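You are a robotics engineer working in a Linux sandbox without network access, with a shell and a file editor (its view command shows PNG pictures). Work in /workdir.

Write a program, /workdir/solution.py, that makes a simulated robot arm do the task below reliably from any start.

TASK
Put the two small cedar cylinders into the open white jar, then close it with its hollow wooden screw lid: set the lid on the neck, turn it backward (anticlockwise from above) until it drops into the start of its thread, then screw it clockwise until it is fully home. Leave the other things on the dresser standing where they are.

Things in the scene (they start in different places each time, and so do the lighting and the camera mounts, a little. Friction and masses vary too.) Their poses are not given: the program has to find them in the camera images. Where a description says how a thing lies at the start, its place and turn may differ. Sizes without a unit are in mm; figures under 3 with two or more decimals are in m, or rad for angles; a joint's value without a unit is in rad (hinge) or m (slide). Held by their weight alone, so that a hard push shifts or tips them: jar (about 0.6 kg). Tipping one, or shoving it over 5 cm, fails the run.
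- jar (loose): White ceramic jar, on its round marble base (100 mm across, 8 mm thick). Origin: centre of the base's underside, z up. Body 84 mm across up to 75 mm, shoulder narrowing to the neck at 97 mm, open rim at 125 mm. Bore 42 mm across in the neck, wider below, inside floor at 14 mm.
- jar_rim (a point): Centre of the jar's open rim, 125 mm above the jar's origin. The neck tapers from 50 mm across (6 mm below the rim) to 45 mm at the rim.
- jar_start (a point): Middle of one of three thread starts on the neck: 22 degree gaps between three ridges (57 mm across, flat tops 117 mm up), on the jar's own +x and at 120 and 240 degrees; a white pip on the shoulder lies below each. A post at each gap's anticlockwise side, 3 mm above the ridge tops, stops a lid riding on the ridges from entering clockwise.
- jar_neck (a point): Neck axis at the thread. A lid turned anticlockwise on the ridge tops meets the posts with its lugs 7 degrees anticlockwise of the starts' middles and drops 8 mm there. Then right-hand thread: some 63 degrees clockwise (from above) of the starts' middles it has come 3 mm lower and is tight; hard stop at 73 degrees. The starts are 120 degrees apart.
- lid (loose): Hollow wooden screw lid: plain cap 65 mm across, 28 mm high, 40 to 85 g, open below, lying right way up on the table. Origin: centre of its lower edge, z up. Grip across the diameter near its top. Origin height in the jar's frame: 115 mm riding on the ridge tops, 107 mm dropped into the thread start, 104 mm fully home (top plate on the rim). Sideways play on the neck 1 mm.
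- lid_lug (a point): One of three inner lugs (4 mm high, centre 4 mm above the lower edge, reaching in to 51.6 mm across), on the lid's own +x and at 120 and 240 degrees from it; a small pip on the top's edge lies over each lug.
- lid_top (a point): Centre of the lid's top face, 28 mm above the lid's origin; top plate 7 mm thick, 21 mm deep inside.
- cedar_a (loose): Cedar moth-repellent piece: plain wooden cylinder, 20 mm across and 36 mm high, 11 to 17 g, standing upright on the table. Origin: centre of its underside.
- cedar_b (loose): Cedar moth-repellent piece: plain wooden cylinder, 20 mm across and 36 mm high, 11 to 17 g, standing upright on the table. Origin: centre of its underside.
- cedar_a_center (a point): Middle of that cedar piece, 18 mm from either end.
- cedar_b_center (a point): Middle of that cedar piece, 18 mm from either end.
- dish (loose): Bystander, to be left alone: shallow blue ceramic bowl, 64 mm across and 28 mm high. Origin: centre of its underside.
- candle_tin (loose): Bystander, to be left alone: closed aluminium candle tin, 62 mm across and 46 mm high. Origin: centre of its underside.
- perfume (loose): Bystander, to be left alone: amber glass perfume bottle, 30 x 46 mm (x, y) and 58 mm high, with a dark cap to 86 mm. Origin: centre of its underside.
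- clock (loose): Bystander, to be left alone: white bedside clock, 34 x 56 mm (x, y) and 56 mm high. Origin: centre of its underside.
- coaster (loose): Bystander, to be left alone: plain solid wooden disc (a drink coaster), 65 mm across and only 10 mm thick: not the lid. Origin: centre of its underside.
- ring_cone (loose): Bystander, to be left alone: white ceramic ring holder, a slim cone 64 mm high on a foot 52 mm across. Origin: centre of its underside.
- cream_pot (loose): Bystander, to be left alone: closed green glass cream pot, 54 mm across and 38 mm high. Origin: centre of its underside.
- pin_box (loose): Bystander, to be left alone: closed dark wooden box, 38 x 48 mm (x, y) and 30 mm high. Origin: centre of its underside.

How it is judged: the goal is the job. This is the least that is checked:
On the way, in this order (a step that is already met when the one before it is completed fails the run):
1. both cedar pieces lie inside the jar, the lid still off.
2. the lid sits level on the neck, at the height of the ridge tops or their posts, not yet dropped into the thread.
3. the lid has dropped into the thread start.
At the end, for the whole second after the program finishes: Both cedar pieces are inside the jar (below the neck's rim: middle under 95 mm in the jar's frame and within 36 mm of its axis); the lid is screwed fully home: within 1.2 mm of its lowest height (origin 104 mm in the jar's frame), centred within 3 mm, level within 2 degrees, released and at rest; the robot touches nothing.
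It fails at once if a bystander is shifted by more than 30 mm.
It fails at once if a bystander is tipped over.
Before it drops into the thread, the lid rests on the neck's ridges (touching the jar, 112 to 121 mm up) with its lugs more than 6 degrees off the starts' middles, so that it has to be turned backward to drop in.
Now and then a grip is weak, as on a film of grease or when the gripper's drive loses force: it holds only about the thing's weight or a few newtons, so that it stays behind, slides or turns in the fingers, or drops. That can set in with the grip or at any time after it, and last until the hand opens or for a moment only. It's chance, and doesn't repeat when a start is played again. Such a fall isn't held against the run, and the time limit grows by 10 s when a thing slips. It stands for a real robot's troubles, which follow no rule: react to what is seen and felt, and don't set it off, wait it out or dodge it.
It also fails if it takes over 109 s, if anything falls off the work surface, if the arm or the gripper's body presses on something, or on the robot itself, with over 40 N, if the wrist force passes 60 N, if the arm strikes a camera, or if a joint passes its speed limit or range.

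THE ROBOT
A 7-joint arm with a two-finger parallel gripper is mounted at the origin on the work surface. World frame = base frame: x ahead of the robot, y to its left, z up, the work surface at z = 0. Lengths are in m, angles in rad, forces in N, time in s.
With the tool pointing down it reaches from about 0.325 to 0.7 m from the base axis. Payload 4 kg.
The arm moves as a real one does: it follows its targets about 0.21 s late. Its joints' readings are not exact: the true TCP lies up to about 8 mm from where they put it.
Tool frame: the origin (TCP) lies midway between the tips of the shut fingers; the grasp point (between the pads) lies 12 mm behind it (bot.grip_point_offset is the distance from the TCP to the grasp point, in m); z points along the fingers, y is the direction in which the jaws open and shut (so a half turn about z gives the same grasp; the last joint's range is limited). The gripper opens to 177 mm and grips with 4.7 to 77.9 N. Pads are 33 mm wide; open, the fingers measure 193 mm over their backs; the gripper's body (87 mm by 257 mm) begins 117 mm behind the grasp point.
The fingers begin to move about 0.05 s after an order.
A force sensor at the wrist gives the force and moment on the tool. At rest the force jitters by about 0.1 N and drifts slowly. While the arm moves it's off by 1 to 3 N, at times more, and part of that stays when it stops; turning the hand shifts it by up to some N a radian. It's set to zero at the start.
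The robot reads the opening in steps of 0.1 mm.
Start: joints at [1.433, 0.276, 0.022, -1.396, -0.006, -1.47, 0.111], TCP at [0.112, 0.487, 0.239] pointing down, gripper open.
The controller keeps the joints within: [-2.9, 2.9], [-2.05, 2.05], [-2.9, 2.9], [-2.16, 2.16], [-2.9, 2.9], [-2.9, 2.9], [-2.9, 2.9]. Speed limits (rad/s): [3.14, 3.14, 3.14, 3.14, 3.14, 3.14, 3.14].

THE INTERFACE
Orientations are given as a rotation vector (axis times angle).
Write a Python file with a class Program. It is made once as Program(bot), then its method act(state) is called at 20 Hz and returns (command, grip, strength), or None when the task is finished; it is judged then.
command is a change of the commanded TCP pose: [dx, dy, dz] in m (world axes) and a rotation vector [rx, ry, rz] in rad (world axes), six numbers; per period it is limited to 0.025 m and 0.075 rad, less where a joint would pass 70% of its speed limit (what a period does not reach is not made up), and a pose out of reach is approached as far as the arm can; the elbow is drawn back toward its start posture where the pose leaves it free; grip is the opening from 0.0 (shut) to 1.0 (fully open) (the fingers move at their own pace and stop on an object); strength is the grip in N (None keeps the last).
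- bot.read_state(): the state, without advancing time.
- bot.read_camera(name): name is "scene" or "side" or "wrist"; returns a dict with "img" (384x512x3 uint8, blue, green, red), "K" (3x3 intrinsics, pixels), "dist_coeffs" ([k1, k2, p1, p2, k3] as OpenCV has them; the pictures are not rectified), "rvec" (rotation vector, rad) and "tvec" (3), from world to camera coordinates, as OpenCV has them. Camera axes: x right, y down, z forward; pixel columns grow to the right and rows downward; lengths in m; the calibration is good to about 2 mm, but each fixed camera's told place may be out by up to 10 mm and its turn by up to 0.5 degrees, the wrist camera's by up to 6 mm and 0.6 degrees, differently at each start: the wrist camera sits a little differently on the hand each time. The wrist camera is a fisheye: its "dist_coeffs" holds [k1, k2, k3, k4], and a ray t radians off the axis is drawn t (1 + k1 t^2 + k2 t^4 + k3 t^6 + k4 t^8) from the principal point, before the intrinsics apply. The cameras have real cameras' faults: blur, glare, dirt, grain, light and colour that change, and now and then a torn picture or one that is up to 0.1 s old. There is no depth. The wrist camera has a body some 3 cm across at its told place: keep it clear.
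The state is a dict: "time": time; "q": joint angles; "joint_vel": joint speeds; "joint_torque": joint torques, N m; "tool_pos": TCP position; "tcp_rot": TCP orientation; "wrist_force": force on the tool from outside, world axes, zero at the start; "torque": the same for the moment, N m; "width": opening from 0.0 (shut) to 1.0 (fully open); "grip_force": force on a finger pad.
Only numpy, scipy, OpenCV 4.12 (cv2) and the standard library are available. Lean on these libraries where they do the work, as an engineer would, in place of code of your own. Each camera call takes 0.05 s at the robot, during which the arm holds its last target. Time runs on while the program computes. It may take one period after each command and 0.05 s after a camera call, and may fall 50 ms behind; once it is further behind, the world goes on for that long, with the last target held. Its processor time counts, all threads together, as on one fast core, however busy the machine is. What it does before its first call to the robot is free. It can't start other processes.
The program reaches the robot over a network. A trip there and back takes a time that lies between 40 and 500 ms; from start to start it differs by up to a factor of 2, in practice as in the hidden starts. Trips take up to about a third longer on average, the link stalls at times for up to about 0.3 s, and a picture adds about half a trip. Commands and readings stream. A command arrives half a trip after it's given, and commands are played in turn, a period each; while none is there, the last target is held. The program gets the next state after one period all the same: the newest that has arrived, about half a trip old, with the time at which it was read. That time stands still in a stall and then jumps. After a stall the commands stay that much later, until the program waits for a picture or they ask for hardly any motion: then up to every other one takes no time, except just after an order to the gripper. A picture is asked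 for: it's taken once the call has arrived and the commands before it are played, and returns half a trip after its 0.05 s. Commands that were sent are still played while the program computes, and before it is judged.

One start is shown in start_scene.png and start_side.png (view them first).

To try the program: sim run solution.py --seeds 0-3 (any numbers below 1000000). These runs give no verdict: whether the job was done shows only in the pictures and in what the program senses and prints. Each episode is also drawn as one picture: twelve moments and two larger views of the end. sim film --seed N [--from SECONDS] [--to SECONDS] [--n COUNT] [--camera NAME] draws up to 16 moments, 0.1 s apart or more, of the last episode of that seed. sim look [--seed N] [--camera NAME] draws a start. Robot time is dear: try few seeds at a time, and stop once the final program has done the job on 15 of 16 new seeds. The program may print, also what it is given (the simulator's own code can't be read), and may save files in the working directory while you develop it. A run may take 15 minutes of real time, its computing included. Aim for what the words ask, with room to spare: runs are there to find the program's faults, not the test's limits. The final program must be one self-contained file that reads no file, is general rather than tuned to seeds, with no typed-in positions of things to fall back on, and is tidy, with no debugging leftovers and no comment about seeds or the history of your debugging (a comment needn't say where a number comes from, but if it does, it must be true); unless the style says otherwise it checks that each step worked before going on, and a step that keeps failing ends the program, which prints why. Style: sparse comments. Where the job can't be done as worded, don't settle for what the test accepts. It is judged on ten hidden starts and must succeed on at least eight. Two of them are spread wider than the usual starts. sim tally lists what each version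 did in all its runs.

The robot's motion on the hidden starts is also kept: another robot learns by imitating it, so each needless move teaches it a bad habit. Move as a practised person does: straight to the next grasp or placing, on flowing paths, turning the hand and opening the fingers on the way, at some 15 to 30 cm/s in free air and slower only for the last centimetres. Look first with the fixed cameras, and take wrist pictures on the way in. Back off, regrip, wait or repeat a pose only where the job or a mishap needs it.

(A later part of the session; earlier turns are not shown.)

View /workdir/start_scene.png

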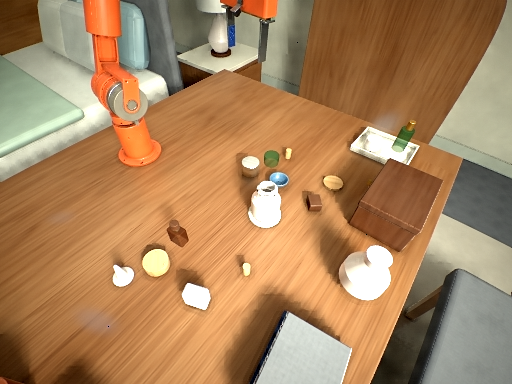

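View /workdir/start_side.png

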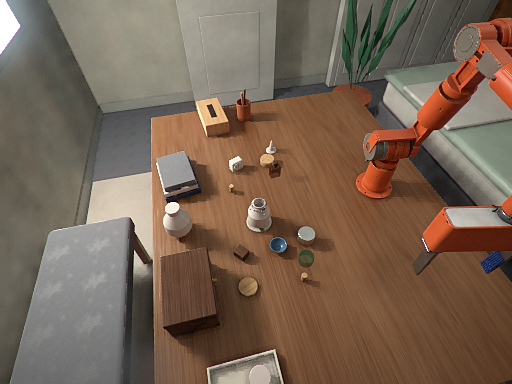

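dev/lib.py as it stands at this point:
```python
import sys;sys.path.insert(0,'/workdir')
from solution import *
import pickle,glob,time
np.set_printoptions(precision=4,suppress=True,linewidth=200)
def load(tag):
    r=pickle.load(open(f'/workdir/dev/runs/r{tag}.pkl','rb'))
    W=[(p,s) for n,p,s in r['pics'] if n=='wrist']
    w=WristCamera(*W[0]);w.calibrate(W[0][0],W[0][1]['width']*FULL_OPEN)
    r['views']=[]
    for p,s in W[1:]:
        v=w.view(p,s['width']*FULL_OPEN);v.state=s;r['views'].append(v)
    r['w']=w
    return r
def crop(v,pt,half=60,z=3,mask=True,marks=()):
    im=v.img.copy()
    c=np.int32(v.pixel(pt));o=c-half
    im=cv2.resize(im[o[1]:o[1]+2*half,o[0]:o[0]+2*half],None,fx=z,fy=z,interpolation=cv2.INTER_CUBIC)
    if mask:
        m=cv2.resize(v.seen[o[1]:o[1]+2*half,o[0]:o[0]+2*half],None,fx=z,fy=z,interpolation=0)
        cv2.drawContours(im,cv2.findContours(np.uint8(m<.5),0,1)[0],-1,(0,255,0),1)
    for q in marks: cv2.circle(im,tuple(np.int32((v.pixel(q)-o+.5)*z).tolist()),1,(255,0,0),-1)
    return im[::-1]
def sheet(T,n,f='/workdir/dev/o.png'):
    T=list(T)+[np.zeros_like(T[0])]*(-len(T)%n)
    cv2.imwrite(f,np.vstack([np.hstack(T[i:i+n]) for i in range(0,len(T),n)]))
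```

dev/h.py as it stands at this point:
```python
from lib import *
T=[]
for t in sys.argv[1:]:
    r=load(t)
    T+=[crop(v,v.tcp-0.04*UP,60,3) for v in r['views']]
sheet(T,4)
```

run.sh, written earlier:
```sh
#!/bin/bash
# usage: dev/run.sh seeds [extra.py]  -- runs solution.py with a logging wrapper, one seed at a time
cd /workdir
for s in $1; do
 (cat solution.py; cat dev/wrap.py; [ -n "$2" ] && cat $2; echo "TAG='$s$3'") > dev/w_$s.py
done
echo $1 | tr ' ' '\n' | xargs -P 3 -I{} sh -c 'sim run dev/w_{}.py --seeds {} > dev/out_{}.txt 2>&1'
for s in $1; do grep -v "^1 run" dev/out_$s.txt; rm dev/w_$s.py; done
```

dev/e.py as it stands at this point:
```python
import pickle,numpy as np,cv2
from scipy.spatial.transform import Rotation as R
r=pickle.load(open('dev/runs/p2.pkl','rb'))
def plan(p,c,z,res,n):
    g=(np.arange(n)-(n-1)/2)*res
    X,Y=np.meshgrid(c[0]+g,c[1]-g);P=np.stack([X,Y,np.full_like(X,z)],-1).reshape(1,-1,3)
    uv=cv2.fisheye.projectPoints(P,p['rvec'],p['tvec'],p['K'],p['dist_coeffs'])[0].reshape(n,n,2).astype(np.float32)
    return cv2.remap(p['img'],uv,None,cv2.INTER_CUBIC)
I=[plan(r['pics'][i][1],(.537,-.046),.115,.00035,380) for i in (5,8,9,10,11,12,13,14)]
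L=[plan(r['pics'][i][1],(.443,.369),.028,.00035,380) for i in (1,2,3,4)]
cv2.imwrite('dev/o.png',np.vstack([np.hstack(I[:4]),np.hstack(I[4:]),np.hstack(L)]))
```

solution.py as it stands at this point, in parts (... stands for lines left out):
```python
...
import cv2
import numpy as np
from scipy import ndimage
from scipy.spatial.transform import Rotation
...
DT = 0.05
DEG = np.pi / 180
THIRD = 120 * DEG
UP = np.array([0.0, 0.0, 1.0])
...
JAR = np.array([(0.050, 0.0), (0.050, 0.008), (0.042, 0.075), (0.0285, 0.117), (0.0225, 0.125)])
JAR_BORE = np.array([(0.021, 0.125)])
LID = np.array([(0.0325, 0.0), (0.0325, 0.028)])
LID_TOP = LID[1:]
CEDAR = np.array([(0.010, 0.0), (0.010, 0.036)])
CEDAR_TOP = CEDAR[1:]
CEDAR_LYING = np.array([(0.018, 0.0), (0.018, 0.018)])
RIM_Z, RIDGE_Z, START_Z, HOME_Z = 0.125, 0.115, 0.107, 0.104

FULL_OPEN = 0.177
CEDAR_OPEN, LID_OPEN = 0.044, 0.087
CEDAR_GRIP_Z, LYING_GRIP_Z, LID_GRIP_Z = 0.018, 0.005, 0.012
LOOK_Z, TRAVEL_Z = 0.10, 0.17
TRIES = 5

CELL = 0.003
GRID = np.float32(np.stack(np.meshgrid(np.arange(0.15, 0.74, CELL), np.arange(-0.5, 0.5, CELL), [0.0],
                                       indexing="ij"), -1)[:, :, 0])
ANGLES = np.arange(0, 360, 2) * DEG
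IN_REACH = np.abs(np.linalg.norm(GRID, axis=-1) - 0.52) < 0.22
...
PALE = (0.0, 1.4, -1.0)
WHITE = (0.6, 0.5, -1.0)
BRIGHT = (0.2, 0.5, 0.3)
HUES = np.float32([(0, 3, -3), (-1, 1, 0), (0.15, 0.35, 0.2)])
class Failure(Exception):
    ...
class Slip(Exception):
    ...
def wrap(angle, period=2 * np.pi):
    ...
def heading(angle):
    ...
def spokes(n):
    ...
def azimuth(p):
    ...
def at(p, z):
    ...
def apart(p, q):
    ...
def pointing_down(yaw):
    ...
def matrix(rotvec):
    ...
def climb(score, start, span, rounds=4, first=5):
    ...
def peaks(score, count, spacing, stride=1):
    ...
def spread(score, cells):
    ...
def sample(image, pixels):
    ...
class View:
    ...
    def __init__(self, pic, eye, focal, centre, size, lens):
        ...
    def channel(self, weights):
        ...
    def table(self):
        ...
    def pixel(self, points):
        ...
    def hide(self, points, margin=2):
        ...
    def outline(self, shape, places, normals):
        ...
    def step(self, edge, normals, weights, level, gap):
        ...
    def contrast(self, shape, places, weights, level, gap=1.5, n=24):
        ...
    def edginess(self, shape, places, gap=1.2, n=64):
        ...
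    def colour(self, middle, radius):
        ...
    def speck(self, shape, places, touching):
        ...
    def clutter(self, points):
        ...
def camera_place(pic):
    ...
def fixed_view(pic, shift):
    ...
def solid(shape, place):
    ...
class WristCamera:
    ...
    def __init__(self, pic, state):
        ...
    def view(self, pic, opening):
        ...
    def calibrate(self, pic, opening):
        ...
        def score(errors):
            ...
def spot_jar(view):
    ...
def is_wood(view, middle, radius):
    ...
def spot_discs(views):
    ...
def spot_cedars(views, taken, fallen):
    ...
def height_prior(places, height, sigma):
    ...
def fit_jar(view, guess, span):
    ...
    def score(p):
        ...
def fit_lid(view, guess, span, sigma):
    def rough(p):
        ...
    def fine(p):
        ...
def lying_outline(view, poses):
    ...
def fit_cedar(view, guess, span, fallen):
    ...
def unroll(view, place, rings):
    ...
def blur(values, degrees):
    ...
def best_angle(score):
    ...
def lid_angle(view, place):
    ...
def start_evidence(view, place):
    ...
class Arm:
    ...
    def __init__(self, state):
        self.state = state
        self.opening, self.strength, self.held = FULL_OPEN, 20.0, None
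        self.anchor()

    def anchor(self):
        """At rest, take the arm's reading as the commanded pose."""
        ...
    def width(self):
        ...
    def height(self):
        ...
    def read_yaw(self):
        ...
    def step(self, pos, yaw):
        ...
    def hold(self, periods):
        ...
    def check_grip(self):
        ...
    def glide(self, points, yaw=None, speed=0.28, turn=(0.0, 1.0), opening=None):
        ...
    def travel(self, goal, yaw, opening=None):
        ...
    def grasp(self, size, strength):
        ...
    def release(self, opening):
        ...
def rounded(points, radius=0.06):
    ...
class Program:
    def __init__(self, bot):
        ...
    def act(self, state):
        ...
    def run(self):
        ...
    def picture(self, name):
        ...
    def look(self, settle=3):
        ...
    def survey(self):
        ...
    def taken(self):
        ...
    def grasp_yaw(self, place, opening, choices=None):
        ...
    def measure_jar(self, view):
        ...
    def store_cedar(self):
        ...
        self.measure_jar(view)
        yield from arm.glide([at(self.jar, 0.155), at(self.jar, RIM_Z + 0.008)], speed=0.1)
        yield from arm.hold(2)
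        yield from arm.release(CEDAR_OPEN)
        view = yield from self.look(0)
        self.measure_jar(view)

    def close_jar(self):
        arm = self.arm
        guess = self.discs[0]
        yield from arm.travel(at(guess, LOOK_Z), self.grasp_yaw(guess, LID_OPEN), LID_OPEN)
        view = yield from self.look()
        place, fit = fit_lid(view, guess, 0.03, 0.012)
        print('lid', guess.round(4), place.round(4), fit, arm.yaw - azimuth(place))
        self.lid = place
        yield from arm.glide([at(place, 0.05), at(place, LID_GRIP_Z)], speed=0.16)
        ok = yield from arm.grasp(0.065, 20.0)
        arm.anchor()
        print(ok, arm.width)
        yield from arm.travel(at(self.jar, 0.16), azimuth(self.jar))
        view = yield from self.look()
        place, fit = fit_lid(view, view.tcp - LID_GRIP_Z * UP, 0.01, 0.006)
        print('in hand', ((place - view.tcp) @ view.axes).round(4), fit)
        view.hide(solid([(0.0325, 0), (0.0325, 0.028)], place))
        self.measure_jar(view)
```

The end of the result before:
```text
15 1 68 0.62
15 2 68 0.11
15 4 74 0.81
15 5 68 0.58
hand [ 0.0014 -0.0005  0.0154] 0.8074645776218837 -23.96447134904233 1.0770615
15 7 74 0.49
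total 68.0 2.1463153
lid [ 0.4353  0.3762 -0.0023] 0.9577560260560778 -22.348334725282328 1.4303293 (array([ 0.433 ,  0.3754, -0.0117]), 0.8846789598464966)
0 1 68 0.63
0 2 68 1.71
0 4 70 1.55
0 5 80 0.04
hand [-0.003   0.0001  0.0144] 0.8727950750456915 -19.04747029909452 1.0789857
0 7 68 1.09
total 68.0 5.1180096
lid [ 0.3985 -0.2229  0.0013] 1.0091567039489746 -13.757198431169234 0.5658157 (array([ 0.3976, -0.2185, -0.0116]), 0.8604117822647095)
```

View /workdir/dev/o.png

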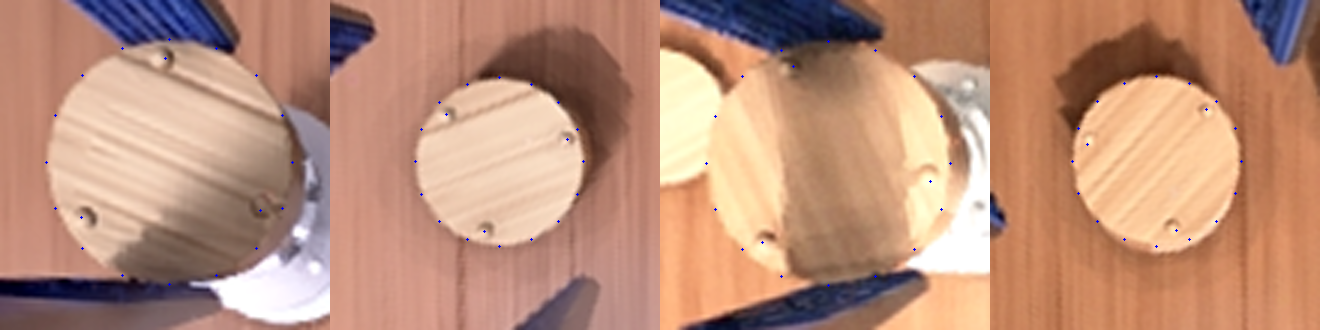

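```bash
cd /workdir; python3 - <<'E'
s=open('solution.py').read()
a=s.index('    def close_jar')
s=s[:a]+'''    def close_jar(self):
        arm = self.arm
        guess = self.discs[0]
        yield from arm.travel(at(guess, LOOK_Z), self.grasp_yaw(guess, LID_OPEN), LID_OPEN)
        view = yield from self.look()
        place, fit = fit_lid(view, guess, 0.03, 0.004)
        lugs, lead = lid_angle(view, place)
        lugs -= arm.yaw
        print('lid', guess.round(4), place.round(4), fit, wrap(lugs, THIRD) / DEG, lead)
        yield from arm.glide([at(place, 0.05), at(place, LID_GRIP_Z)], speed=0.16)
        ok = yield from arm.grasp(0.065, 20.0)
        arm.anchor()
        start, lead = best_angle(sum(start_evidence(*v) for v in self.jar_views))
        print('start', start / DEG, lead)
        natural = azimuth(self.jar) + arm.yaw - azimuth(place)
        yaw = natural + wrap(start - 32 * DEG - lugs - natural, THIRD)
        yield from arm.travel(at(self.jar, 0.16), yaw)
        view = yield from self.look()
        place, fit = fit_lid(view, view.tcp - LID_GRIP_Z * UP, 0.01, 0.004)
        angle, lead = lid_angle(view, place)
        off = (place - view.tcp) @ view.axes
        lugs = angle - azimuth(view.axes[:, 0])
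        print('in hand', off.round(4), fit, wrap(lugs, THIRD) / DEG, lead)
        yaw = yaw + wrap(start - 32 * DEG - lugs - yaw, THIRD)

        def pose(z, yaw):
            return at(self.jar - off[0] * heading(yaw), z)

        z = RIDGE_Z + LID_GRIP_Z
        yield from arm.glide([pose(z + 0.015, yaw), pose(z + 0.004, yaw)], yaw, speed=0.04, turn=(0, 0.6))
        yield from arm.hold(3)
        f0 = arm.state["wrist_force"].copy()
        self.mark = arm.state["time"]
        while arm.state["wrist_force"][2] - f0[2] < 2.5 and arm.pos[2] > z - 0.006:
            yield from arm.step(pose(arm.pos[2] - 0.00025, yaw), yaw)
        z0 = arm.height
        print('contact', z0 - z, arm.state["time"])
        for _ in range(10):
            yield from arm.step(pose(arm.height - 0.0006, yaw), yaw)
        for k in range(46):
            yield from arm.step(pose(arm.height - 0.0006, yaw + k * DEG), yaw + k * DEG)
        for _ in range(10):
            yield from arm.step(pose(arm.height - 0.0006, arm.yaw), arm.yaw)
        while arm.state["wrist_force"][2] - f0[2] < 2.5 and arm.pos[2] > z - 0.014:
            yield from arm.step(pose(arm.pos[2] - 0.0004, arm.yaw), arm.yaw)
        for _ in range(10):
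            yield from arm.step(pose(arm.height - 0.0006, arm.yaw), arm.yaw)
        for k in range(66):
            yield from arm.step(pose(arm.height - 0.001, arm.yaw), arm.yaw - 1.5 * DEG)
        yield from arm.hold(10)
        yield from self.look()
        yield from arm.release(LID_OPEN)
        yield from arm.glide([arm.pos + 0.05 * UP])
        yield from self.look()
'''
open('solution.py','w').write(s)
E
cat > dev/plot.py <<'E'
from lib import *
T=[]
for t in sys.argv[1:]:
    r=pickle.load(open(f'/workdir/dev/runs/r{t}.pkl','rb'));S=r['st']
    k=[i for i,s in enumerate(S) if abs(s['width']*.177-.0645)<.002 and s['cmd'][2]<.142 and apart(s['cmd'],r['jar'])<.015]
    S=S[k[0]:k[-1]+12]
    tt=np.array([s['time'] for s in S]);f=np.array([s['wrist_force'] for s in S]);f=f-f[8];m=np.array([s['torque'] for s in S]);m=m-m[8]
    yaw=np.unwrap([azimuth(matrix(s['tcp_rot'])[:,0]) for s in S]);cy=np.array([s['yaw'] for s in S]);yaw+=round((cy[0]-yaw[0])/2/np.pi)*2*np.pi
    rows=[('z mm',[np.array([s['tool_pos'][2] for s in S])*1e3,np.array([s['cmd'][2] for s in S])*1e3],110,135),('F',f.T,-12,28),('Tz',[m[:,2]],-.5,.5),('yaw',[(yaw-cy[8])/DEG,(cy-cy[8])/DEG],-70,60)]
    ims=[]
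    for n,ys,lo,hi in rows:
        im=np.full((190,740,3),255,np.uint8)
        for v in np.linspace(lo,hi,11)[1:-1]:
            y=int(190-(v-lo)/(hi-lo)*190);cv2.line(im,(0,y),(740,y),(225,225,225));cv2.putText(im,'%.3g'%v,(0,y),0,.33,(0,0,0))
        for q in range(int(tt[0])+1,int(tt[-1])+1):
            x=int(30+(q-tt[0])/(tt[-1]-tt[0])*700);cv2.line(im,(x,0),(x,190),(225,225,225));cv2.putText(im,str(q),(x,185),0,.33,(0,0,0))
        for y,c in zip(ys,((255,0,0),(0,160,0),(0,0,255))):
            cv2.polylines(im,[np.int32(np.c_[30+(tt-tt[0])/(tt[-1]-tt[0])*700,190-(y-lo)/(hi-lo)*190])],False,c)
        cv2.putText(im,n+' '+t,(600,15),0,.5,(0,0,0));im[-1]=0;ims.append(im)
    T.append(np.vstack(ims))
sheet(T,2)
E
dev/run.sh "15 0"; python3 dev/plot.py 15 0
```

View /workdir/dev/o.png

```text
seed 15: ran (7.64 s, 0.3 s of it while the program computed)
  peaks (forces smoothed over 0.04 s; joint_speed as a share of its limit): {'wrist_N': 9.1, 'joint_speed': 0.21}
  printed:
    cedar [0.402 0.268 0.   ] [0.3988 0.2688 0.    ] -0.0113699131972117
    True 0.019450045095828636
    Traceback (most recent call last):
      File "/workdir/dev/w_15.py", line 676, in act
        try: c = super().act(st)
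                 ~~~~~~~~~~~^^^^
      File "/workdir/dev/w_15.py", line 522, in act
        return next(self.job, None)
      File "/workdir/dev/w_15.py", line 530, in run
        yield from self.store_cedar()
      File "/workdir/dev/w_15.py", line 602, in store_cedar
        yield from arm.travel(at(self.jar, TRAVEL_Z), azimuth(self.jar) + arm.yaw - azimuth(place))
      File "/workdir/dev/w_15.py", line 476, in travel
        yield from self.glide([start, *bypass, end, goal], yaw, turn=turn, opening=opening)
      File "/workdir/dev/w_15.py", line 457, in glide
        self.check_grip()
        ~~~~~~~~~~~~~~~^^
      File "/workdir/dev/w_15.py", line 440, in check_grip
        raise Slip
    program.Slip
seed 15 drawn, picture: /workdir/pics/film_25_15.png
seed 0: ran (35.54 s, 0.37 s of it while the program computed)
  peaks (forces smoothed over 0.04 s; joint_speed as a share of its limit): {'wrist_N': 18.62, 'joint_speed': 0.24}
  printed:
    cedar [ 0.402 -0.131  0.   ] [ 0.4068 -0.131   0.    ] -0.010899962997596047
    True 0.019563788049605412
    jar [ 0.6476  0.0984 -0.0012] 0.94
    jar [ 0.6482  0.0988 -0.0025] 0.78
    cedar [ 0.621 -0.161  0.   ] [ 0.6279 -0.1546  0.    ] -0.01419568751250333
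    True 0.019563788049605412
    jar [ 0.6474  0.0982 -0.0012] 0.95
    jar [6.473e-01 9.870e-02 2.000e-04] 0.27
    lid [ 0.3913 -0.2247  0.    ] [ 0.3986 -0.2231  0.0016] 1.0077998378541735 -14.125179454452303 0.58700275
    start 68.0 3.7485704
    in hand [-0.0028 -0.0003  0.0148] 0.8621900606155395 -14.26760107626672 1.2195015
    contact 0.0033787927614668534 24.8583
seed 0 drawn, picture: /workdir/pics/film_26_0.png
Traceback (most recent call last):
  File "/workdir/dev/plot.py", line 6, in <module>
    S=S[k[0]:k[-1]+12]
        ~^^^
IndexError: list index out of range
```

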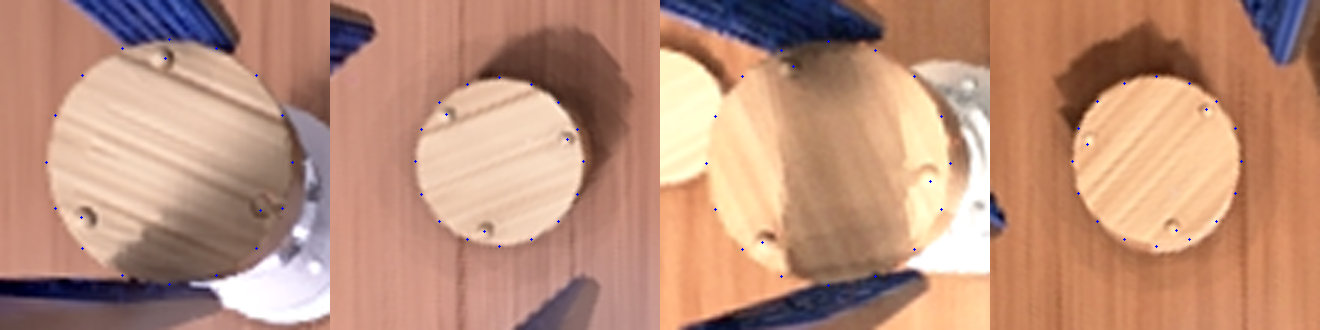

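```bash
cd /workdir; python3 dev/plot.py 0; python3 - <<'E'
import pickle,numpy as np
np.set_printoptions(precision=4,suppress=True)
for s in pickle.load(open('dev/runs/r15.pkl','rb'))['st'][-45:]: print(round(s['time'],2),s['tool_pos'],round(s['width']*177,1),round(s['grip_force'],1),s['wrist_force'].round(1))
E
sim film --seed 15 --from 5.5 --to 7.6 --n 8 --camera wrist
```

View /workdir/dev/o.png

```text
3.92 [0.4051 0.2667 0.1029] 44.0 0.0 [ 0.5 -0.6  0.4]
3.97 [0.4051 0.2667 0.1027] 44.0 0.0 [ 0.6 -0.6  0.4]
4.02 [0.405  0.2667 0.1026] 44.0 0.0 [ 0.3 -0.8  0.7]
4.07 [0.405  0.2667 0.1022] 44.0 0.0 [ 0.4 -0.8  0.3]
4.12 [0.405  0.2667 0.1016] 44.0 0.0 [ 0.5 -0.6  0.4]
4.15 [0.405  0.2668 0.1012] 44.0 0.0 [ 0.8 -0.8  0.6]
4.22 [0.4048 0.2669 0.0993] 44.0 0.0 [ 0.2 -0.6  0.4]
4.27 [0.4046 0.267  0.0966] 44.0 0.0 [ 0.6 -1.   0.9]
4.31 [0.4042 0.2672 0.0935] 44.0 0.0 [ 0.4 -1.4  0.9]
4.37 [0.4036 0.2674 0.0879] 44.0 0.0 [ 1.2 -1.6  0.9]
4.41 [0.4031 0.2675 0.083 ] 44.0 0.0 [ 1.  -1.6  1.2]
4.47 [0.4024 0.2676 0.0755] 44.0 0.0 [ 0.7 -0.6  0.8]
4.5 [0.402  0.2676 0.0709] 44.0 0.0 [ 0.7 -1.   0.4]
4.57 [0.4014 0.2677 0.0612] 44.0 0.0 [ 0.7 -0.7 -0.4]
4.61 [0.4011 0.2677 0.055 ] 44.0 0.0 [ 0.3 -0.9  0.7]
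4.67 [0.4004 0.2678 0.0466] 44.0 0.0 [ 0.9 -1.1 -0.2]
4.71 [0.4    0.2679 0.041 ] 44.0 0.0 [ 1.2 -0.1 -0.1]
4.77 [0.3995 0.2679 0.0339] 44.0 0.0 [ 1.1 -0.6 -0.5]
4.81 [0.3993 0.268  0.0296] 44.0 0.0 [ 0.9 -0.5 -0.3]
4.87 [0.3989 0.2682 0.0247] 44.0 0.0 [ 1.1 -1.1 -0.3]
4.92 [0.3988 0.2683 0.0217] 44.0 0.0 [ 1.2 -0.9 -0.2]
4.97 [0.3987 0.2685 0.0196] 44.0 0.0 [ 0.9 -1.1 -0. ]
5.01 [0.3986 0.2687 0.0184] 43.2 0.0 [ 0.9 -0.7  0.5]
5.07 [0.3984 0.269  0.0173] 35.9 0.0 [ 0.8 -1.2  0.6]
5.12 [0.3982 0.2693 0.0168] 27.1 0.0 [ 0.8 -1.2  0.6]
5.17 [0.3982 0.2694 0.0165] 19.6 15.0 [ 0.7 -0.8  2.8]
5.22 [0.3982 0.2694 0.0164] 19.5 15.0 [ 0.6 -0.8  5.3]
5.26 [0.3982 0.2694 0.0164] 19.5 15.0 [ 0.8 -1.   7.2]
5.31 [0.3981 0.2694 0.0164] 19.5 15.0 [ 0.7 -1.   9.4]
5.36 [0.3982 0.2694 0.0163] 19.5 15.0 [ 1.1 -1.1  5.3]
5.41 [0.3981 0.2696 0.0151] 19.8 2.6 [ 1.5 -0.5 -1.1]
5.47 [0.3976 0.2692 0.0149] 19.9 1.2 [ 0.6 -0.8  0.5]
5.52 [0.3975 0.269  0.0147] 19.9 1.1 [ 0.3 -0.8  0.8]
5.57 [0.3976 0.269  0.0143] 19.9 1.1 [ 0.5 -0.3 -0. ]
5.6 [0.3976 0.2688 0.0144] 19.9 1.1 [ 0.5 -0.8 -0.6]
5.66 [0.3981 0.2689 0.0157] 19.9 1.1 [ 0.8 -0.6 -0.6]
5.72 [0.3973 0.268  0.0184] 19.9 1.1 [ 0.3 -1.3 -0.5]
5.77 [0.3956 0.2666 0.0225] 19.9 1.1 [ 0.3 -1.2 -1.6]
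5.82 [0.3953 0.2661 0.029 ] 19.8 1.1 [ 0.1 -1.4 -0.7]
5.85 [0.3959 0.2663 0.0345] 18.9 0.0 [-0.1 -1.6 -1.8]
5.91 [0.3968 0.2667 0.0457] 6.3 0.0 [ 0.4 -1.6 -1. ]
5.95 [0.3972 0.267  0.0548] 2.6 0.0 [ 0.4 -0.8 -1.4]
6.02 [0.3976 0.2675 0.0707] 0.7 0.0 [ 0.1  0.8 -0.9]
6.07 [0.3979 0.2677 0.0834] 0.5 0.0 [ 0.4 -0.1 -0.1]
6.11 [0.3981 0.2677 0.0942] 0.5 0.0 [ 0.  -0.8  0.2]
picture: /workdir/pics/part_0_15.png
```

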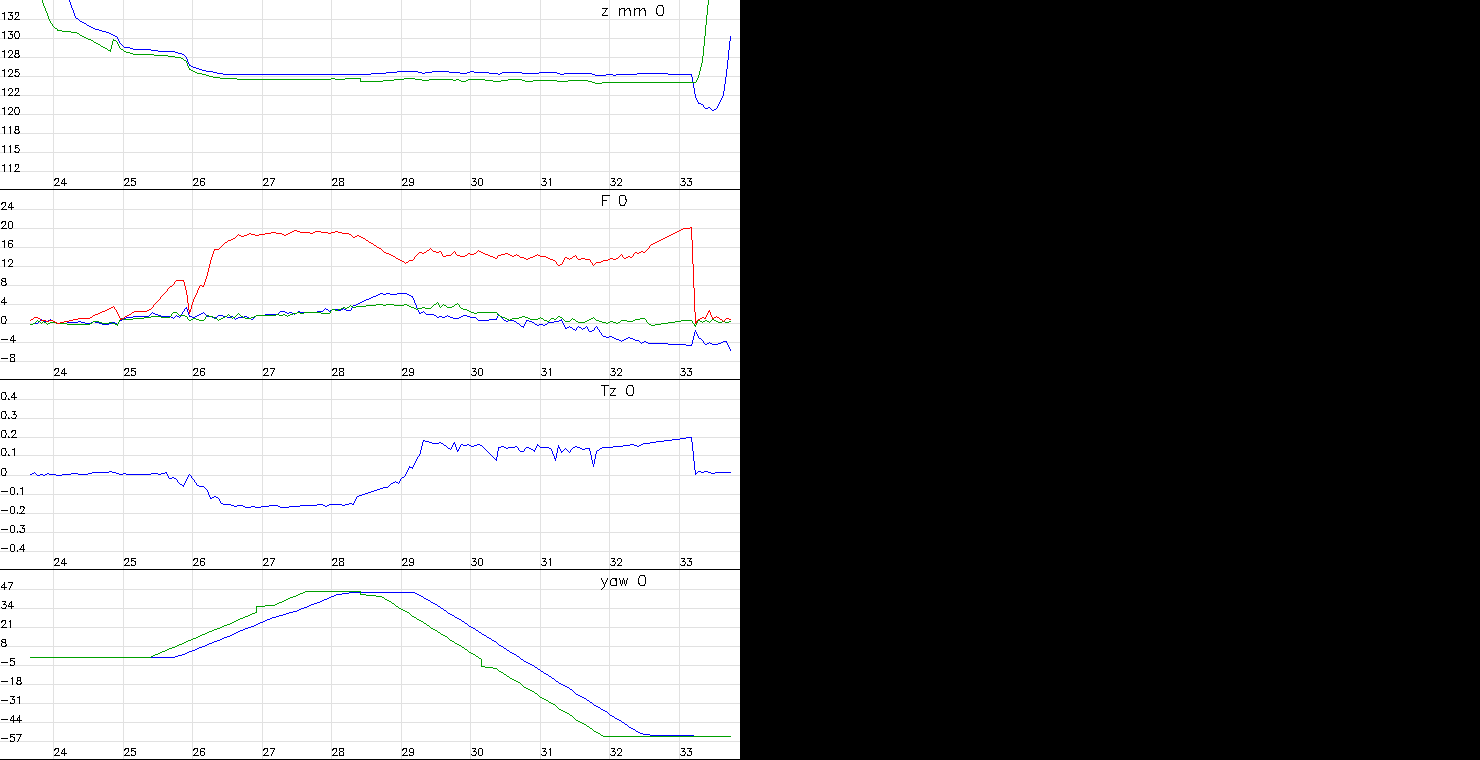

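```bash
cd /workdir; python3 - <<'E'
import pickle,numpy as np
np.set_printoptions(precision=1,suppress=True)
r=pickle.load(open('dev/runs/r0.pkl','rb'));S=r['st']
pt=[s['time'] for n,p,s in r['pics']]
for i,s in enumerate(S):
    if i+1<len(S) and (any(abs(s['time']-t)<.55 for t in pt[3:5]+pt[9:11]) or 0<s['width']*177-19<26 and s['cmd'][2]<.02 and s['time']<8 or 20<s['time']<21.6): print(round(s['time'],2),s['cmd']*1e3,(s['tool_pos']-s['cmd'])*1e3,round(s['width']*177,1),s['wrist_force'].round(1))
for n,p,s in r['pics']:print(s['time'],s['tool_pos']*1e3)
E
sim film --seed 0 --from 24 --to 35 --n 8 --camera side; python3 dev/h.py 0
```

View /workdir/dev/o.png

```text
3.86 [ 402.  -131.   103.1] [-5.5 33.1 63.7] 44.0 [ 4.3 -6.1  0.6]
3.91 [ 402.  -131.   100.8] [-2.6 21.2 59.3] 44.0 [ 4.2 -7.8  0.2]
3.95 [ 402. -131.  100.] [-0.1 13.5 53.5] 44.0 [ 4.3 -7.3  0.7]
4.01 [ 402. -131.  100.] [ 1.5  6.9 42.6] 44.0 [ 4.  -6.1 -0.4]
4.05 [ 402. -131.  100.] [ 2.   3.4 35.1] 44.0 [ 4.1 -6.8 -0.3]
4.11 [ 402. -131.  100.] [ 2.4  0.1 25.6] 44.0 [ 4.4 -6.9 -0.3]
4.15 [ 405.4 -132.5  104.9] [-0.9  0.1 15.1] 44.0 [ 4.  -6.8 -1.1]
4.43 [ 405.4 -132.4  103.6] [-0.   0.   0.8] 44.0 [ 3.6 -5.9 -0.3]
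4.48 [ 405.5 -132.4  101. ] [-0.1 -0.1  2.8] 44.0 [ 3.8 -6.  -0.1]
4.53 [ 405.6 -132.3   97. ] [-0.2 -0.2  6.4] 44.0 [ 3.9 -6.1 -0.1]
4.58 [ 405.7 -132.1   91.7] [-0.4 -0.3 11.4] 44.0 [ 3.8 -6.2  0.2]
4.63 [ 405.9 -131.9   85.1] [-0.6 -0.4 17.5] 44.0 [ 3.6 -6.  -0. ]
4.67 [ 406.1 -131.8   77.6] [-0.7 -0.6 24.6] 44.0 [ 3.7 -6.3  0.1]
4.73 [ 406.2 -131.6   69.6] [-0.8 -0.7 31.3] 44.0 [ 3.9 -6.3  0.6]
4.78 [ 406.4 -131.4   61.7] [-0.8 -0.9 37.2] 44.0 [ 3.4 -6.5  0.3]
4.83 [ 406.5 -131.3   53.7] [-0.9 -0.9 42.2] 44.0 [ 3.9 -6.2  0.2]
4.88 [ 406.6 -131.2   45.8] [-0.9 -1.  46.1] 44.0 [ 4.1 -6.5  0.8]
4.92 [ 406.7 -131.1   38.3] [-0.9 -1.2 49.4] 44.0 [ 4.  -5.8  0.7]
5.13 [ 406.7 -131.    19.8] [-0.7 -1.4 39.8] 44.0 [ 2.7 -6.5 -1.1]
5.18 [ 406.7 -131.    18.4] [-0.6 -1.2 33.6] 44.0 [ 3.5 -7.5 -0.6]
5.23 [ 406.8 -131.    18. ] [-0.6 -1.1 26.8] 44.0 [ 4.1 -6.8 -0.5]
5.28 [ 406.8 -131.    18. ] [-0.6 -1.  21.1] 44.0 [ 3.7 -6.7 -0.7]
5.33 [ 406.8 -131.    18. ] [-0.7 -0.9 14.9] 44.0 [ 3.4 -6.  -1.4]
5.38 [ 406.8 -131.    18. ] [-0.7 -0.7  9. ] 44.0 [ 3.7 -5.7 -0.5]
5.43 [ 406.8 -131.    18. ] [-0.7 -0.6  5.1] 44.0 [ 3.7 -6.4 -0.7]
5.48 [ 406.8 -131.    18. ] [-0.7 -0.5  2.3] 44.0 [ 3.6 -6.4 -0.6]
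5.53 [ 406.8 -131.    18. ] [-0.5 -0.4  0.4] 44.0 [ 3.9 -6.4 -0.3]
5.58 [ 406.8 -131.    18. ] [-0.4 -0.3 -0.7] 41.7 [ 3.6 -6.1 -0.2]
5.63 [ 406.8 -131.    18. ] [-0.2  0.1 -1.7] 33.1 [ 3.3 -5.9 -0.2]
5.67 [ 406.8 -131.    18. ] [-0.1  0.5 -2.1] 25.6 [ 4.1 -6.   0.1]
5.72 [ 406.8 -131.    18. ] [-0.1  0.5 -2.5] 19.6 [ 4.2 -6.2  2.2]
5.78 [ 406.6 -130.5   16.2] [ 0.   0.  -0.8] 19.6 [ 3.9 -6.   8.6]
5.83 [ 406.6 -130.5   18.5] [-0.  0. -3.] 19.6 [ 3.7 -6.1 11.3]
7.68 [645.2  94.  170. ] [-58.2 -56.3  -0.2] 19.6 [ 2.7 -4.3  0.1]
7.72 [646.9  95.5 170. ] [-51.6 -50.1  -0.2] 19.6 [ 3.1 -3.2 -1. ]
7.78 [647.4  96.1 170. ] [-42.3 -41.5  -0.3] 19.6 [ 3.6 -3.5 -0.2]
7.83 [647.4  96.1 170. ] [-30.7 -31.1  -0.4] 19.6 [ 6.  -2.9 -0.2]
7.88 [647.4  96.1 170. ] [-23.2 -22.9  -0.5] 19.6 [ 4.4 -3.   0.7]
7.93 [647.4  96.1 170. ] [-17.  -15.3  -0.8] 19.6 [ 4.2 -0.9  0.6]
7.98 [647.4  96.1 169.7] [-12.   -9.9  -0.7] 19.6 [ 3.7 -3.3 -0.2]
8.26 [647.4  96.2 169. ] [-1.6 -1.7  0.6] 19.6 [ 4.  -4.1 -0.1]
8.3 [647.5  96.4 167.5] [-1.2 -1.6  2.1] 19.6 [ 3.9 -4.   0. ]
8.35 [647.5  96.7 165.2] [-0.9 -1.7  4.5] 19.6 [ 3.5 -4.3  0.3]
8.41 [647.5  97.1 162.1] [-0.7 -1.9  7.5] 19.6 [ 3.6 -4.1  0.1]
8.46 [647.5  97.5 158.2] [-0.5 -2.1 11.3] 19.6 [ 3.7 -4.   0.1]
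8.51 [647.5  97.8 153.9] [-0.6 -2.3 15.5] 19.6 [ 3.7 -3.6 -0.1]
8.56 [647.5  98.1 149.2] [-0.6 -2.4 19.9] 19.6 [ 3.8 -3.9 -0. ]
8.6 [647.6  98.2 144.9] [-0.5 -2.5 24.1] 19.6 [ 3.8 -4.1 -0.2]
8.65 [647.6  98.4 141. ] [-0.  -2.4 27.2] 19.6 [ 3.7 -4.7  0.4]
8.71 [647.6  98.4 137.9] [ 0.4 -2.2 27.7] 19.6 [ 4.  -4.4  0.8]
18.35 [ 391.3 -224.7  103. ] [27.2 29.6 61.3] 87.0 [ 2.4 -8.7  2.1]
18.41 [ 391.3 -224.7  100.8] [18.4 18.2 56.8] 87.0 [  0.6 -10.7   0.7]
18.45 [ 391.3 -224.7  100. ] [12.9 12.  52.2] 87.0 [ 0.5 -9.9  1.5]
18.51 [ 391.3 -224.7  100. ] [ 7.1  6.5 42.2] 87.0 [ 0.2 -9.9 -0.3]
18.56 [ 391.3 -224.7  100. ] [ 4.5  3.5 33.5] 87.0 [ 0.3 -9.   0.9]
18.61 [ 391.3 -224.7  100. ] [ 2.1  0.8 25.5] 87.0 [ 1.  -8.1 -1. ]
18.66 [ 391.3 -224.7   99.6] [ 0.1 -1.4 19.2] 87.0 [ 1.4 -9.4 -1.3]
18.95 [ 391.5 -224.7   98.4] [-0.7 -1.9  3.3] 87.0 [ 1.9 -8.9 -0.5]
19.0 [ 391.8 -224.6   96. ] [-1.  -1.7  5. ] 87.0 [ 1.5 -9.5 -0.2]
19.04 [ 392.3 -224.5   92.3] [-1.4 -1.7  8.2] 87.0 [ 1.7 -9.2 -0.1]
19.09 [ 393.  -224.4   87.4] [-2.1 -1.9 12.6] 87.0 [ 1.7 -9.3 -0.2]
19.15 [ 393.8 -224.2   81.4] [-2.9 -2.1 18.3] 87.0 [ 1.7 -9.1  0.1]
19.2 [ 394.6 -224.    74.4] [-3.7 -2.3 24.6] 87.0 [ 1.4 -8.8  0.5]
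19.25 [ 395.4 -223.8   67.1] [-4.3 -2.6 30.8] 87.0 [ 1.2 -8.8  0.5]
19.3 [ 396.2 -223.7   59.8] [-4.8 -2.7 36.3] 87.0 [ 0.9 -8.9  0.4]
19.34 [ 396.8 -223.5   52.5] [-5.1 -2.8 41.4] 87.0 [ 1.3 -9.3 -0.5]
19.39 [ 397.4 -223.4   45.1] [-5.2 -2.9 45.2] 87.0 [ 1.5 -8.9  0.2]
19.44 [ 397.8 -223.3   37.8] [-5.1 -3.  48. ] 87.0 [ 1.4 -8.7  0.1]
20.04 [ 398.6 -223.1   12. ] [-1.1 -2.1  4.4] 87.0 [ 1.3 -8.9 -0.3]
20.1 [ 398.6 -223.1   12. ] [-0.9 -2.1  2.3] 87.0 [ 1.8 -9.3 -0.4]
20.15 [ 398.6 -223.1   12. ] [-0.7 -1.9  1.2] 84.7 [ 1.8 -9.2  0.1]
20.2 [ 398.6 -223.1   12. ] [-0.6 -1.8  0.5] 77.6 [ 1.6 -9.1  0. ]
20.24 [ 398.6 -223.1   12. ] [-0.5 -1.6  0.1] 70.1 [ 1.4 -9.1 -0.2]
20.3 [ 398.6 -223.1   12. ] [-0.3 -1.5 -0.2] 64.3 [ 1.1 -8.9  2.8]
20.35 [ 398.3 -224.6   12.5] [ 0.   0.  -0.8] 64.3 [ 0.4 -8.   7.3]
20.4 [ 398.3 -224.6   14.8] [ 0.  -0.  -3.1] 64.3 [-0.6 -7.7 10.8]
20.45 [ 398.3 -224.6   19.4] [ 0.  -0.  -7.7] 64.3 [-1.3 -7.1 13.9]
20.5 [ 398.3 -224.6   26.2] [  0.1  -0.1 -14.5] 64.3 [-1.3 -7.1 15.9]
20.54 [ 398.3 -224.6   35.3] [  0.1  -0.1 -23.6] 64.3 [-1.7 -6.7 18.1]
20.6 [ 398.3 -224.6   46.7] [  0.2  -0.2 -35. ] 64.3 [-1.3 -7.  16.3]
20.65 [ 398.3 -224.6   59.6] [  0.4  -0.2 -47.8] 64.3 [ 0.2 -8.4  8. ]
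20.7 [ 398.3 -224.6   73.2] [  0.5  -0.2 -61.2] 64.3 [ 2.2 -8.9 -2.1]
20.75 [ 398.3 -224.6   86.9] [ -0.1  -0.1 -73.2] 64.3 [ 2.2 -9.6 -2.5]
20.8 [ 398.3 -224.6  100.5] [ -2.3   0.7 -82.7] 64.3 [ 0.9 -9.6 -2.3]
20.85 [ 398.4 -224.4  114.2] [ -3.9   1.3 -89.8] 64.3 [ 1.2 -8.9 -1.6]
20.89 [ 399.3 -223.3  127.7] [ -4.4  -0.  -96.4] 64.3 [ 2.1 -9.7 -2.1]
20.95 [ 401.8 -220.1  140.7] [ -6.1  -3.5 -97.7] 64.3 [ 1.  -9.6 -1.2]
21.0 [ 406.  -214.6  152.4] [ -9.8  -9.3 -98.1] 64.3 [ 0.9 -9.2 -1.4]
21.05 [ 412.4 -206.4  161.2] [-15.6 -17.7 -94.8] 64.3 [ 0.8 -9.  -1.1]
21.1 [ 420.  -196.5  166.6] [-22.8 -27.6 -87.6] 64.3 [ 2.5 -8.8 -0.9]
21.15 [ 428.1 -186.   169.4] [-30.5 -38.1 -77.3] 64.3 [ 2.1 -8.7 -0.4]
21.2 [ 436.5 -175.2  170. ] [-38.2 -48.5 -64.9] 64.3 [  1.4 -10.1   0.2]
21.25 [ 444.8 -164.4  170. ] [-45.2 -57.7 -52. ] 64.3 [ 2.3 -9.9  0. ]
21.3 [ 453.1 -153.5  170. ] [-51.2 -65.1 -40. ] 64.3 [ 0.3 -8.9 -0.5]
21.35 [ 461.5 -142.7  170. ] [-55.3 -70.8 -29.6] 64.3 [  0.9 -10.2   0.8]
21.4 [ 469.8 -131.9  170. ] [-58.1 -74.8 -21.3] 64.3 [ 1.2 -8.5 -0.1]
21.45 [ 478.2 -121.1  170. ] [-60.  -77.4 -15.1] 64.3 [ 0.8 -9.9  0.3]
21.49 [ 486.5 -110.3  170. ] [-62.5 -80.7 -11.4] 64.3 [ 0.6 -9.6 -1.2]
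21.55 [494.8 -99.5 170. ] [-62.1 -80.1  -6.8] 64.3 [-0.3 -8.2  0.6]
22.55 [646.6  97.1 162.6] [-47.8 -63.3   6.6] 64.3 [ 0.6 -9.6 -1.5]
22.6 [647.3  98.  160.7] [-40.1 -53.5   8.3] 64.3 [-0.4 -8.9  0.1]
22.65 [647.4  98.2 160. ] [-32.  -43.    8.6] 64.3 [ 0.1 -9.2 -0.1]
22.7 [647.4  98.2 160. ] [-23.8 -32.6   7.9] 64.3 [ 1.1 -8.8  0.1]
22.75 [647.4  98.2 160. ] [-17.1 -22.7   6.8] 64.3 [ 1.2 -8.7  0.2]
22.79 [647.4  98.2 160. ] [-12.9 -15.4   5.5] 64.3 [ 1.6 -7.2 -1. ]
22.85 [647.4  98.2 159.9] [-8.3 -9.3  3.6] 64.3 [ 2.1 -8.3 -1.4]
23.11 [647.4  98.1 159.6] [-1.2 -1.4  0.3] 64.3 [ 0.8 -9.4 -0.7]
23.17 [647.4  98.  158.9] [-0.8 -1.1  0.8] 64.3 [ 0.8 -9.2 -1. ]
23.22 [647.5  97.9 158. ] [-0.7 -0.7  1.7] 64.3 [ 0.6 -9.1 -0.8]
23.27 [647.6  97.7 156.7] [-0.6 -0.4  2.9] 64.3 [ 0.6 -9.2 -0.8]
23.32 [647.6  97.5 155.1] [-0.6 -0.1  4.4] 64.3 [ 0.8 -9.1 -0.8]
23.37 [647.7  97.3 153.3] [-0.7  0.2  6.1] 64.3 [ 0.8 -9.1 -0.6]
23.41 [647.8  97.  151.3] [-0.8  0.4  7.9] 64.3 [ 0.7 -9.2 -0.8]
23.46 [647.9  96.8 149.4] [-0.9  0.6  9.6] 64.3 [ 0.8 -9.2 -0.6]
23.52 [648.   96.6 147.5] [-1.   0.9 11.3] 64.3 [ 0.6 -8.9 -0.7]
23.57 [648.   96.4 145.5] [-0.8  1.1 12.8] 64.3 [ 1.1 -9.5 -0.5]
0.15 [109.4 488.7 236.2]
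0.3667 [109.4 488.7 236.2]
0.5833 [109.4 488.8 236.2]
4.3833 [ 405.4 -132.5  105.4]
8.2083 [645.2  94.2 169.4]
9.575 [647.3  98.  132.6]
11.5083 [ 620.8 -163.3  103.5]
15.025 [647.4  95.3 169.5]
16.4 [646.8  96.4 132.3]
18.9 [ 390.6 -226.9  102.8]
23.0667 [645.8  96.4 160. ]
33.0333 [646.1  91.9 125.2]
34.1917 [645.3  95.4 171.5]
picture: /workdir/pics/part_1_0.png
```

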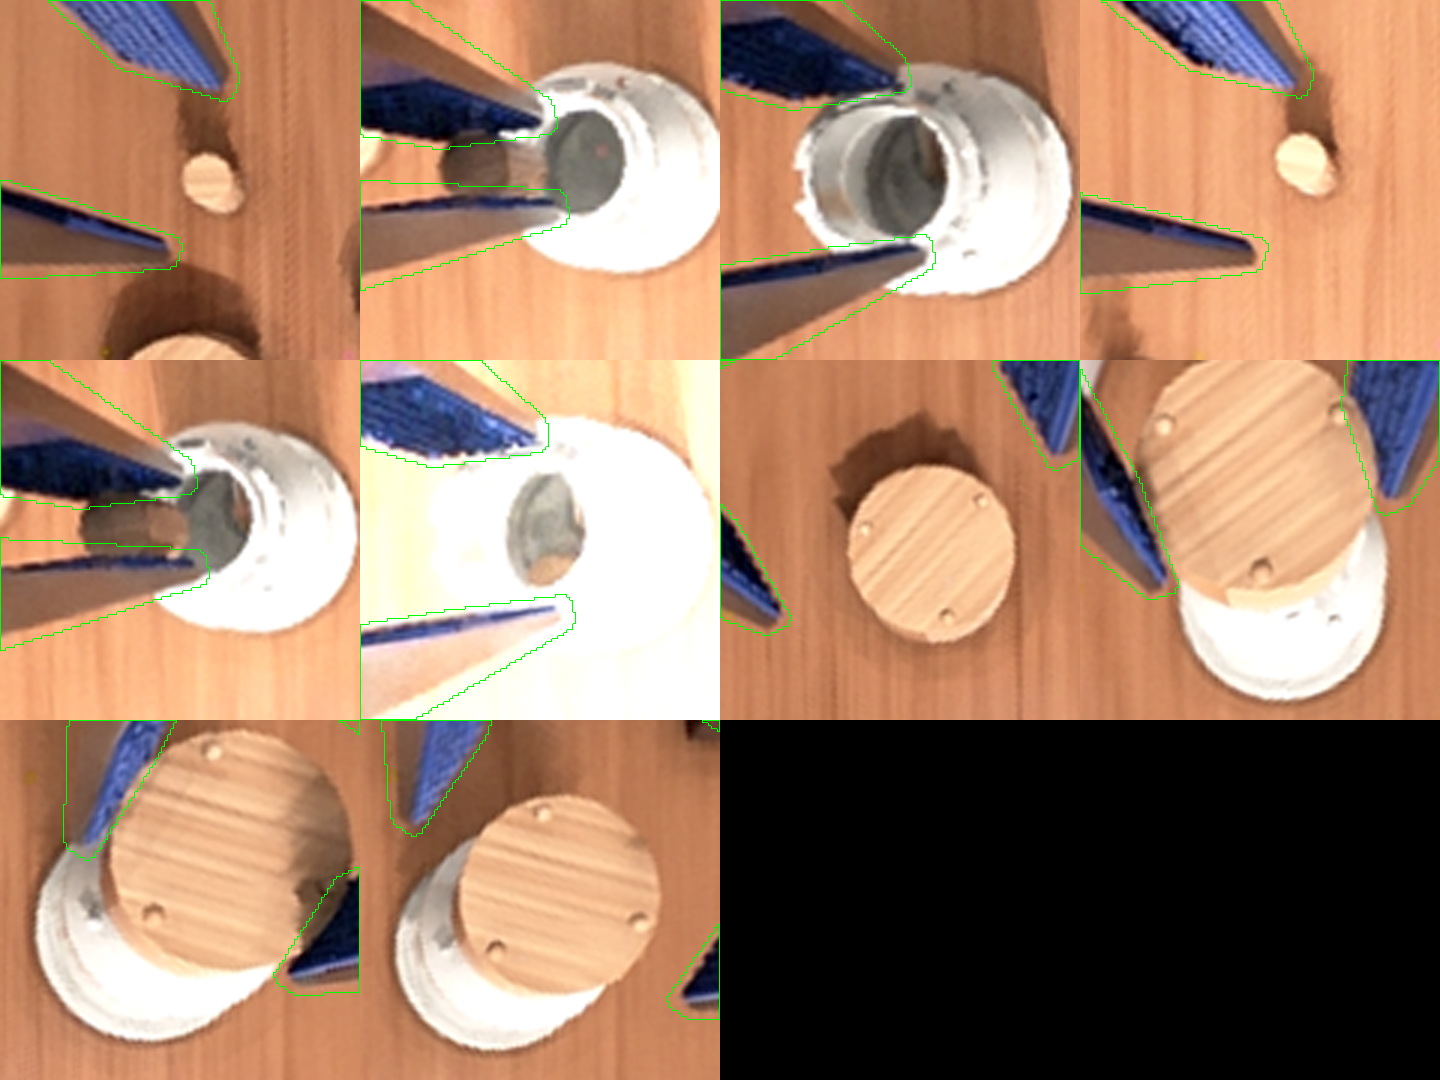

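```bash
cd /workdir; python3 - <<'E'
import pickle,numpy as np
from scipy.spatial.transform import Rotation as R
S=pickle.load(open('dev/runs/p2.pkl','rb'))['st']
for i in (0,300,350,390): print(R.from_rotvec(S[i]['tcp_rot']).as_matrix().round(4)[:,[0,2]].T.ravel(),S[i]['yaw'],S[i]['tool_pos']-S[i]['cmd']+S[0]['cmd'])
s=open('solution.py').read()
s=s.replace('''        self.anchor()

''','''        self.anchor()
        self.pos, self.rot = START_TCP, pointing_down(self.yaw)

''',1).replace("        arm.anchor()\n","").replace("FULL_OPEN = 0.177","START_TCP = np.array([0.112, 0.487, 0.239])\nFULL_OPEN = 0.177")
a=s.index('        z = RIDGE_Z + LID_GRIP_Z')
s=s[:a]+'''        z = RIDGE_Z + LID_GRIP_Z
        yield from arm.glide([pose(z + 0.015, yaw), pose(z + 0.004, yaw)], yaw, speed=0.04, turn=(0, 0.6))
        yield from arm.hold(6)
        f0 = arm.state["wrist_force"].copy()
        F = lambda: arm.state["wrist_force"][2] - f0[2]
        while F() < 1.5 and arm.pos[2] > z - 0.006:
            yield from arm.step(pose(arm.pos[2] - 0.0002, yaw), yaw)
        z0 = arm.height
        print('contact', z0 - z, arm.state["time"], arm.state['tool_pos'] - arm.pos)
        def ride(dyaw, pitch=0):
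            y = arm.yaw + dyaw
            yield from arm.step(pose(arm.height + 0.00005 * (F() - 2.5) + pitch * (y - arm.read_yaw), y), y)
        for _ in range(20):
            yield from ride(0)
        for k in range(28):
            yield from ride(1.3 * DEG)
        for _ in range(10):
            yield from ride(0)
        while F() < 1.5 and arm.pos[2] > z - 0.014:
            yield from arm.step(pose(arm.pos[2] - 0.0003, arm.yaw), arm.yaw)
        for _ in range(20):
            yield from ride(0)
        for k in range(60):
            yield from ride(-1.5 * DEG, 0.003 / (70 * DEG))
        for _ in range(10):
            yield from ride(0)
        yield from self.look()
        yield from arm.release(LID_OPEN)
        yield from arm.glide([arm.pos + 0.05 * UP])
        yield from self.look()
'''
open('solution.py','w').write(s)
E
cat > dev/lidonly.py <<'E'
def _run(self):
    self.survey()
    yield from self.arm.travel(at(self.jar, 0.15), azimuth(self.jar), CEDAR_OPEN)
    for _ in range(2):
        view = yield from self.look(6)
        self.measure_jar(view)
    yield from self.close_jar()
Program.run = _run
E
dev/run.sh "15 0" dev/lidonly.py; sed -i "s/-12,28/-8,12/; s/-.5,.5/-.25,.25/" dev/plot.py; python3 dev/plot.py 15 0
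```

View /workdir/dev/o.png

```text
[ 0.2206  0.9754 -0.0027 -0.0034 -0.002  -1.    ] 1.348 [0.10936798 0.48870128 0.23619458]
[ 1.     -0.0044  0.0034  0.0034 -0.0028 -1.    ] 0 [0.11286011 0.48732293 0.24039584]
[ 1.     -0.0044  0.0028  0.0028 -0.0029 -1.    ] 0 [0.11244612 0.48719948 0.24028951]
[ 1.     -0.0044  0.0028  0.0028 -0.003  -1.    ] 0 [0.11244224 0.48719773 0.24022167]
seed 15: ran (27.28 s, 0.37 s of it while the program computed)
  peaks (forces smoothed over 0.04 s; joint_speed as a share of its limit): {'wrist_N': 15.66, 'joint_speed': 0.23}
  printed:
    jar [ 0.5311 -0.0348 -0.003 ] 0.83
    jar [ 0.5312 -0.0341 -0.0025] 0.88
    lid [0.4408 0.3747 0.    ] [ 0.4354  0.3762 -0.0023] 0.9594710874557495 -22.373024124589133 1.4296379
    start 82.0 0.12107217
    in hand [ 0.0004 -0.0002  0.0156] 0.7860946130752564 -21.781007900084756 1.233074
    contact 0.0004481378655508961 15.4167 [0.00046929 0.00020477 0.00144814]
seed 15 drawn, picture: /workdir/pics/film_27_15.png
seed 0: ran (24.86 s, 0.23 s of it while the program computed)
  peaks (forces smoothed over 0.04 s; joint_speed as a share of its limit): {'wrist_N': 18.4, 'joint_speed': 0.29}
  printed:
    jar [ 0.6479  0.0983 -0.0035] 0.72
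    jar [ 0.6479  0.0986 -0.0032] 0.74
    lid [ 0.3913 -0.2247  0.    ] [ 0.3987 -0.223   0.0012] 1.0195443630218506 -14.125179454452303 0.5589762
    start 68.0 1.9984756
    in hand [-0.0017 -0.0005  0.0155] 0.8629903125762939 -13.984559996821734 1.1721416
    contact 0.0015516937675590925 13.4833 [0.00054745 0.00015218 0.00115169]
seed 0 drawn, picture: /workdir/pics/film_28_0.png
```

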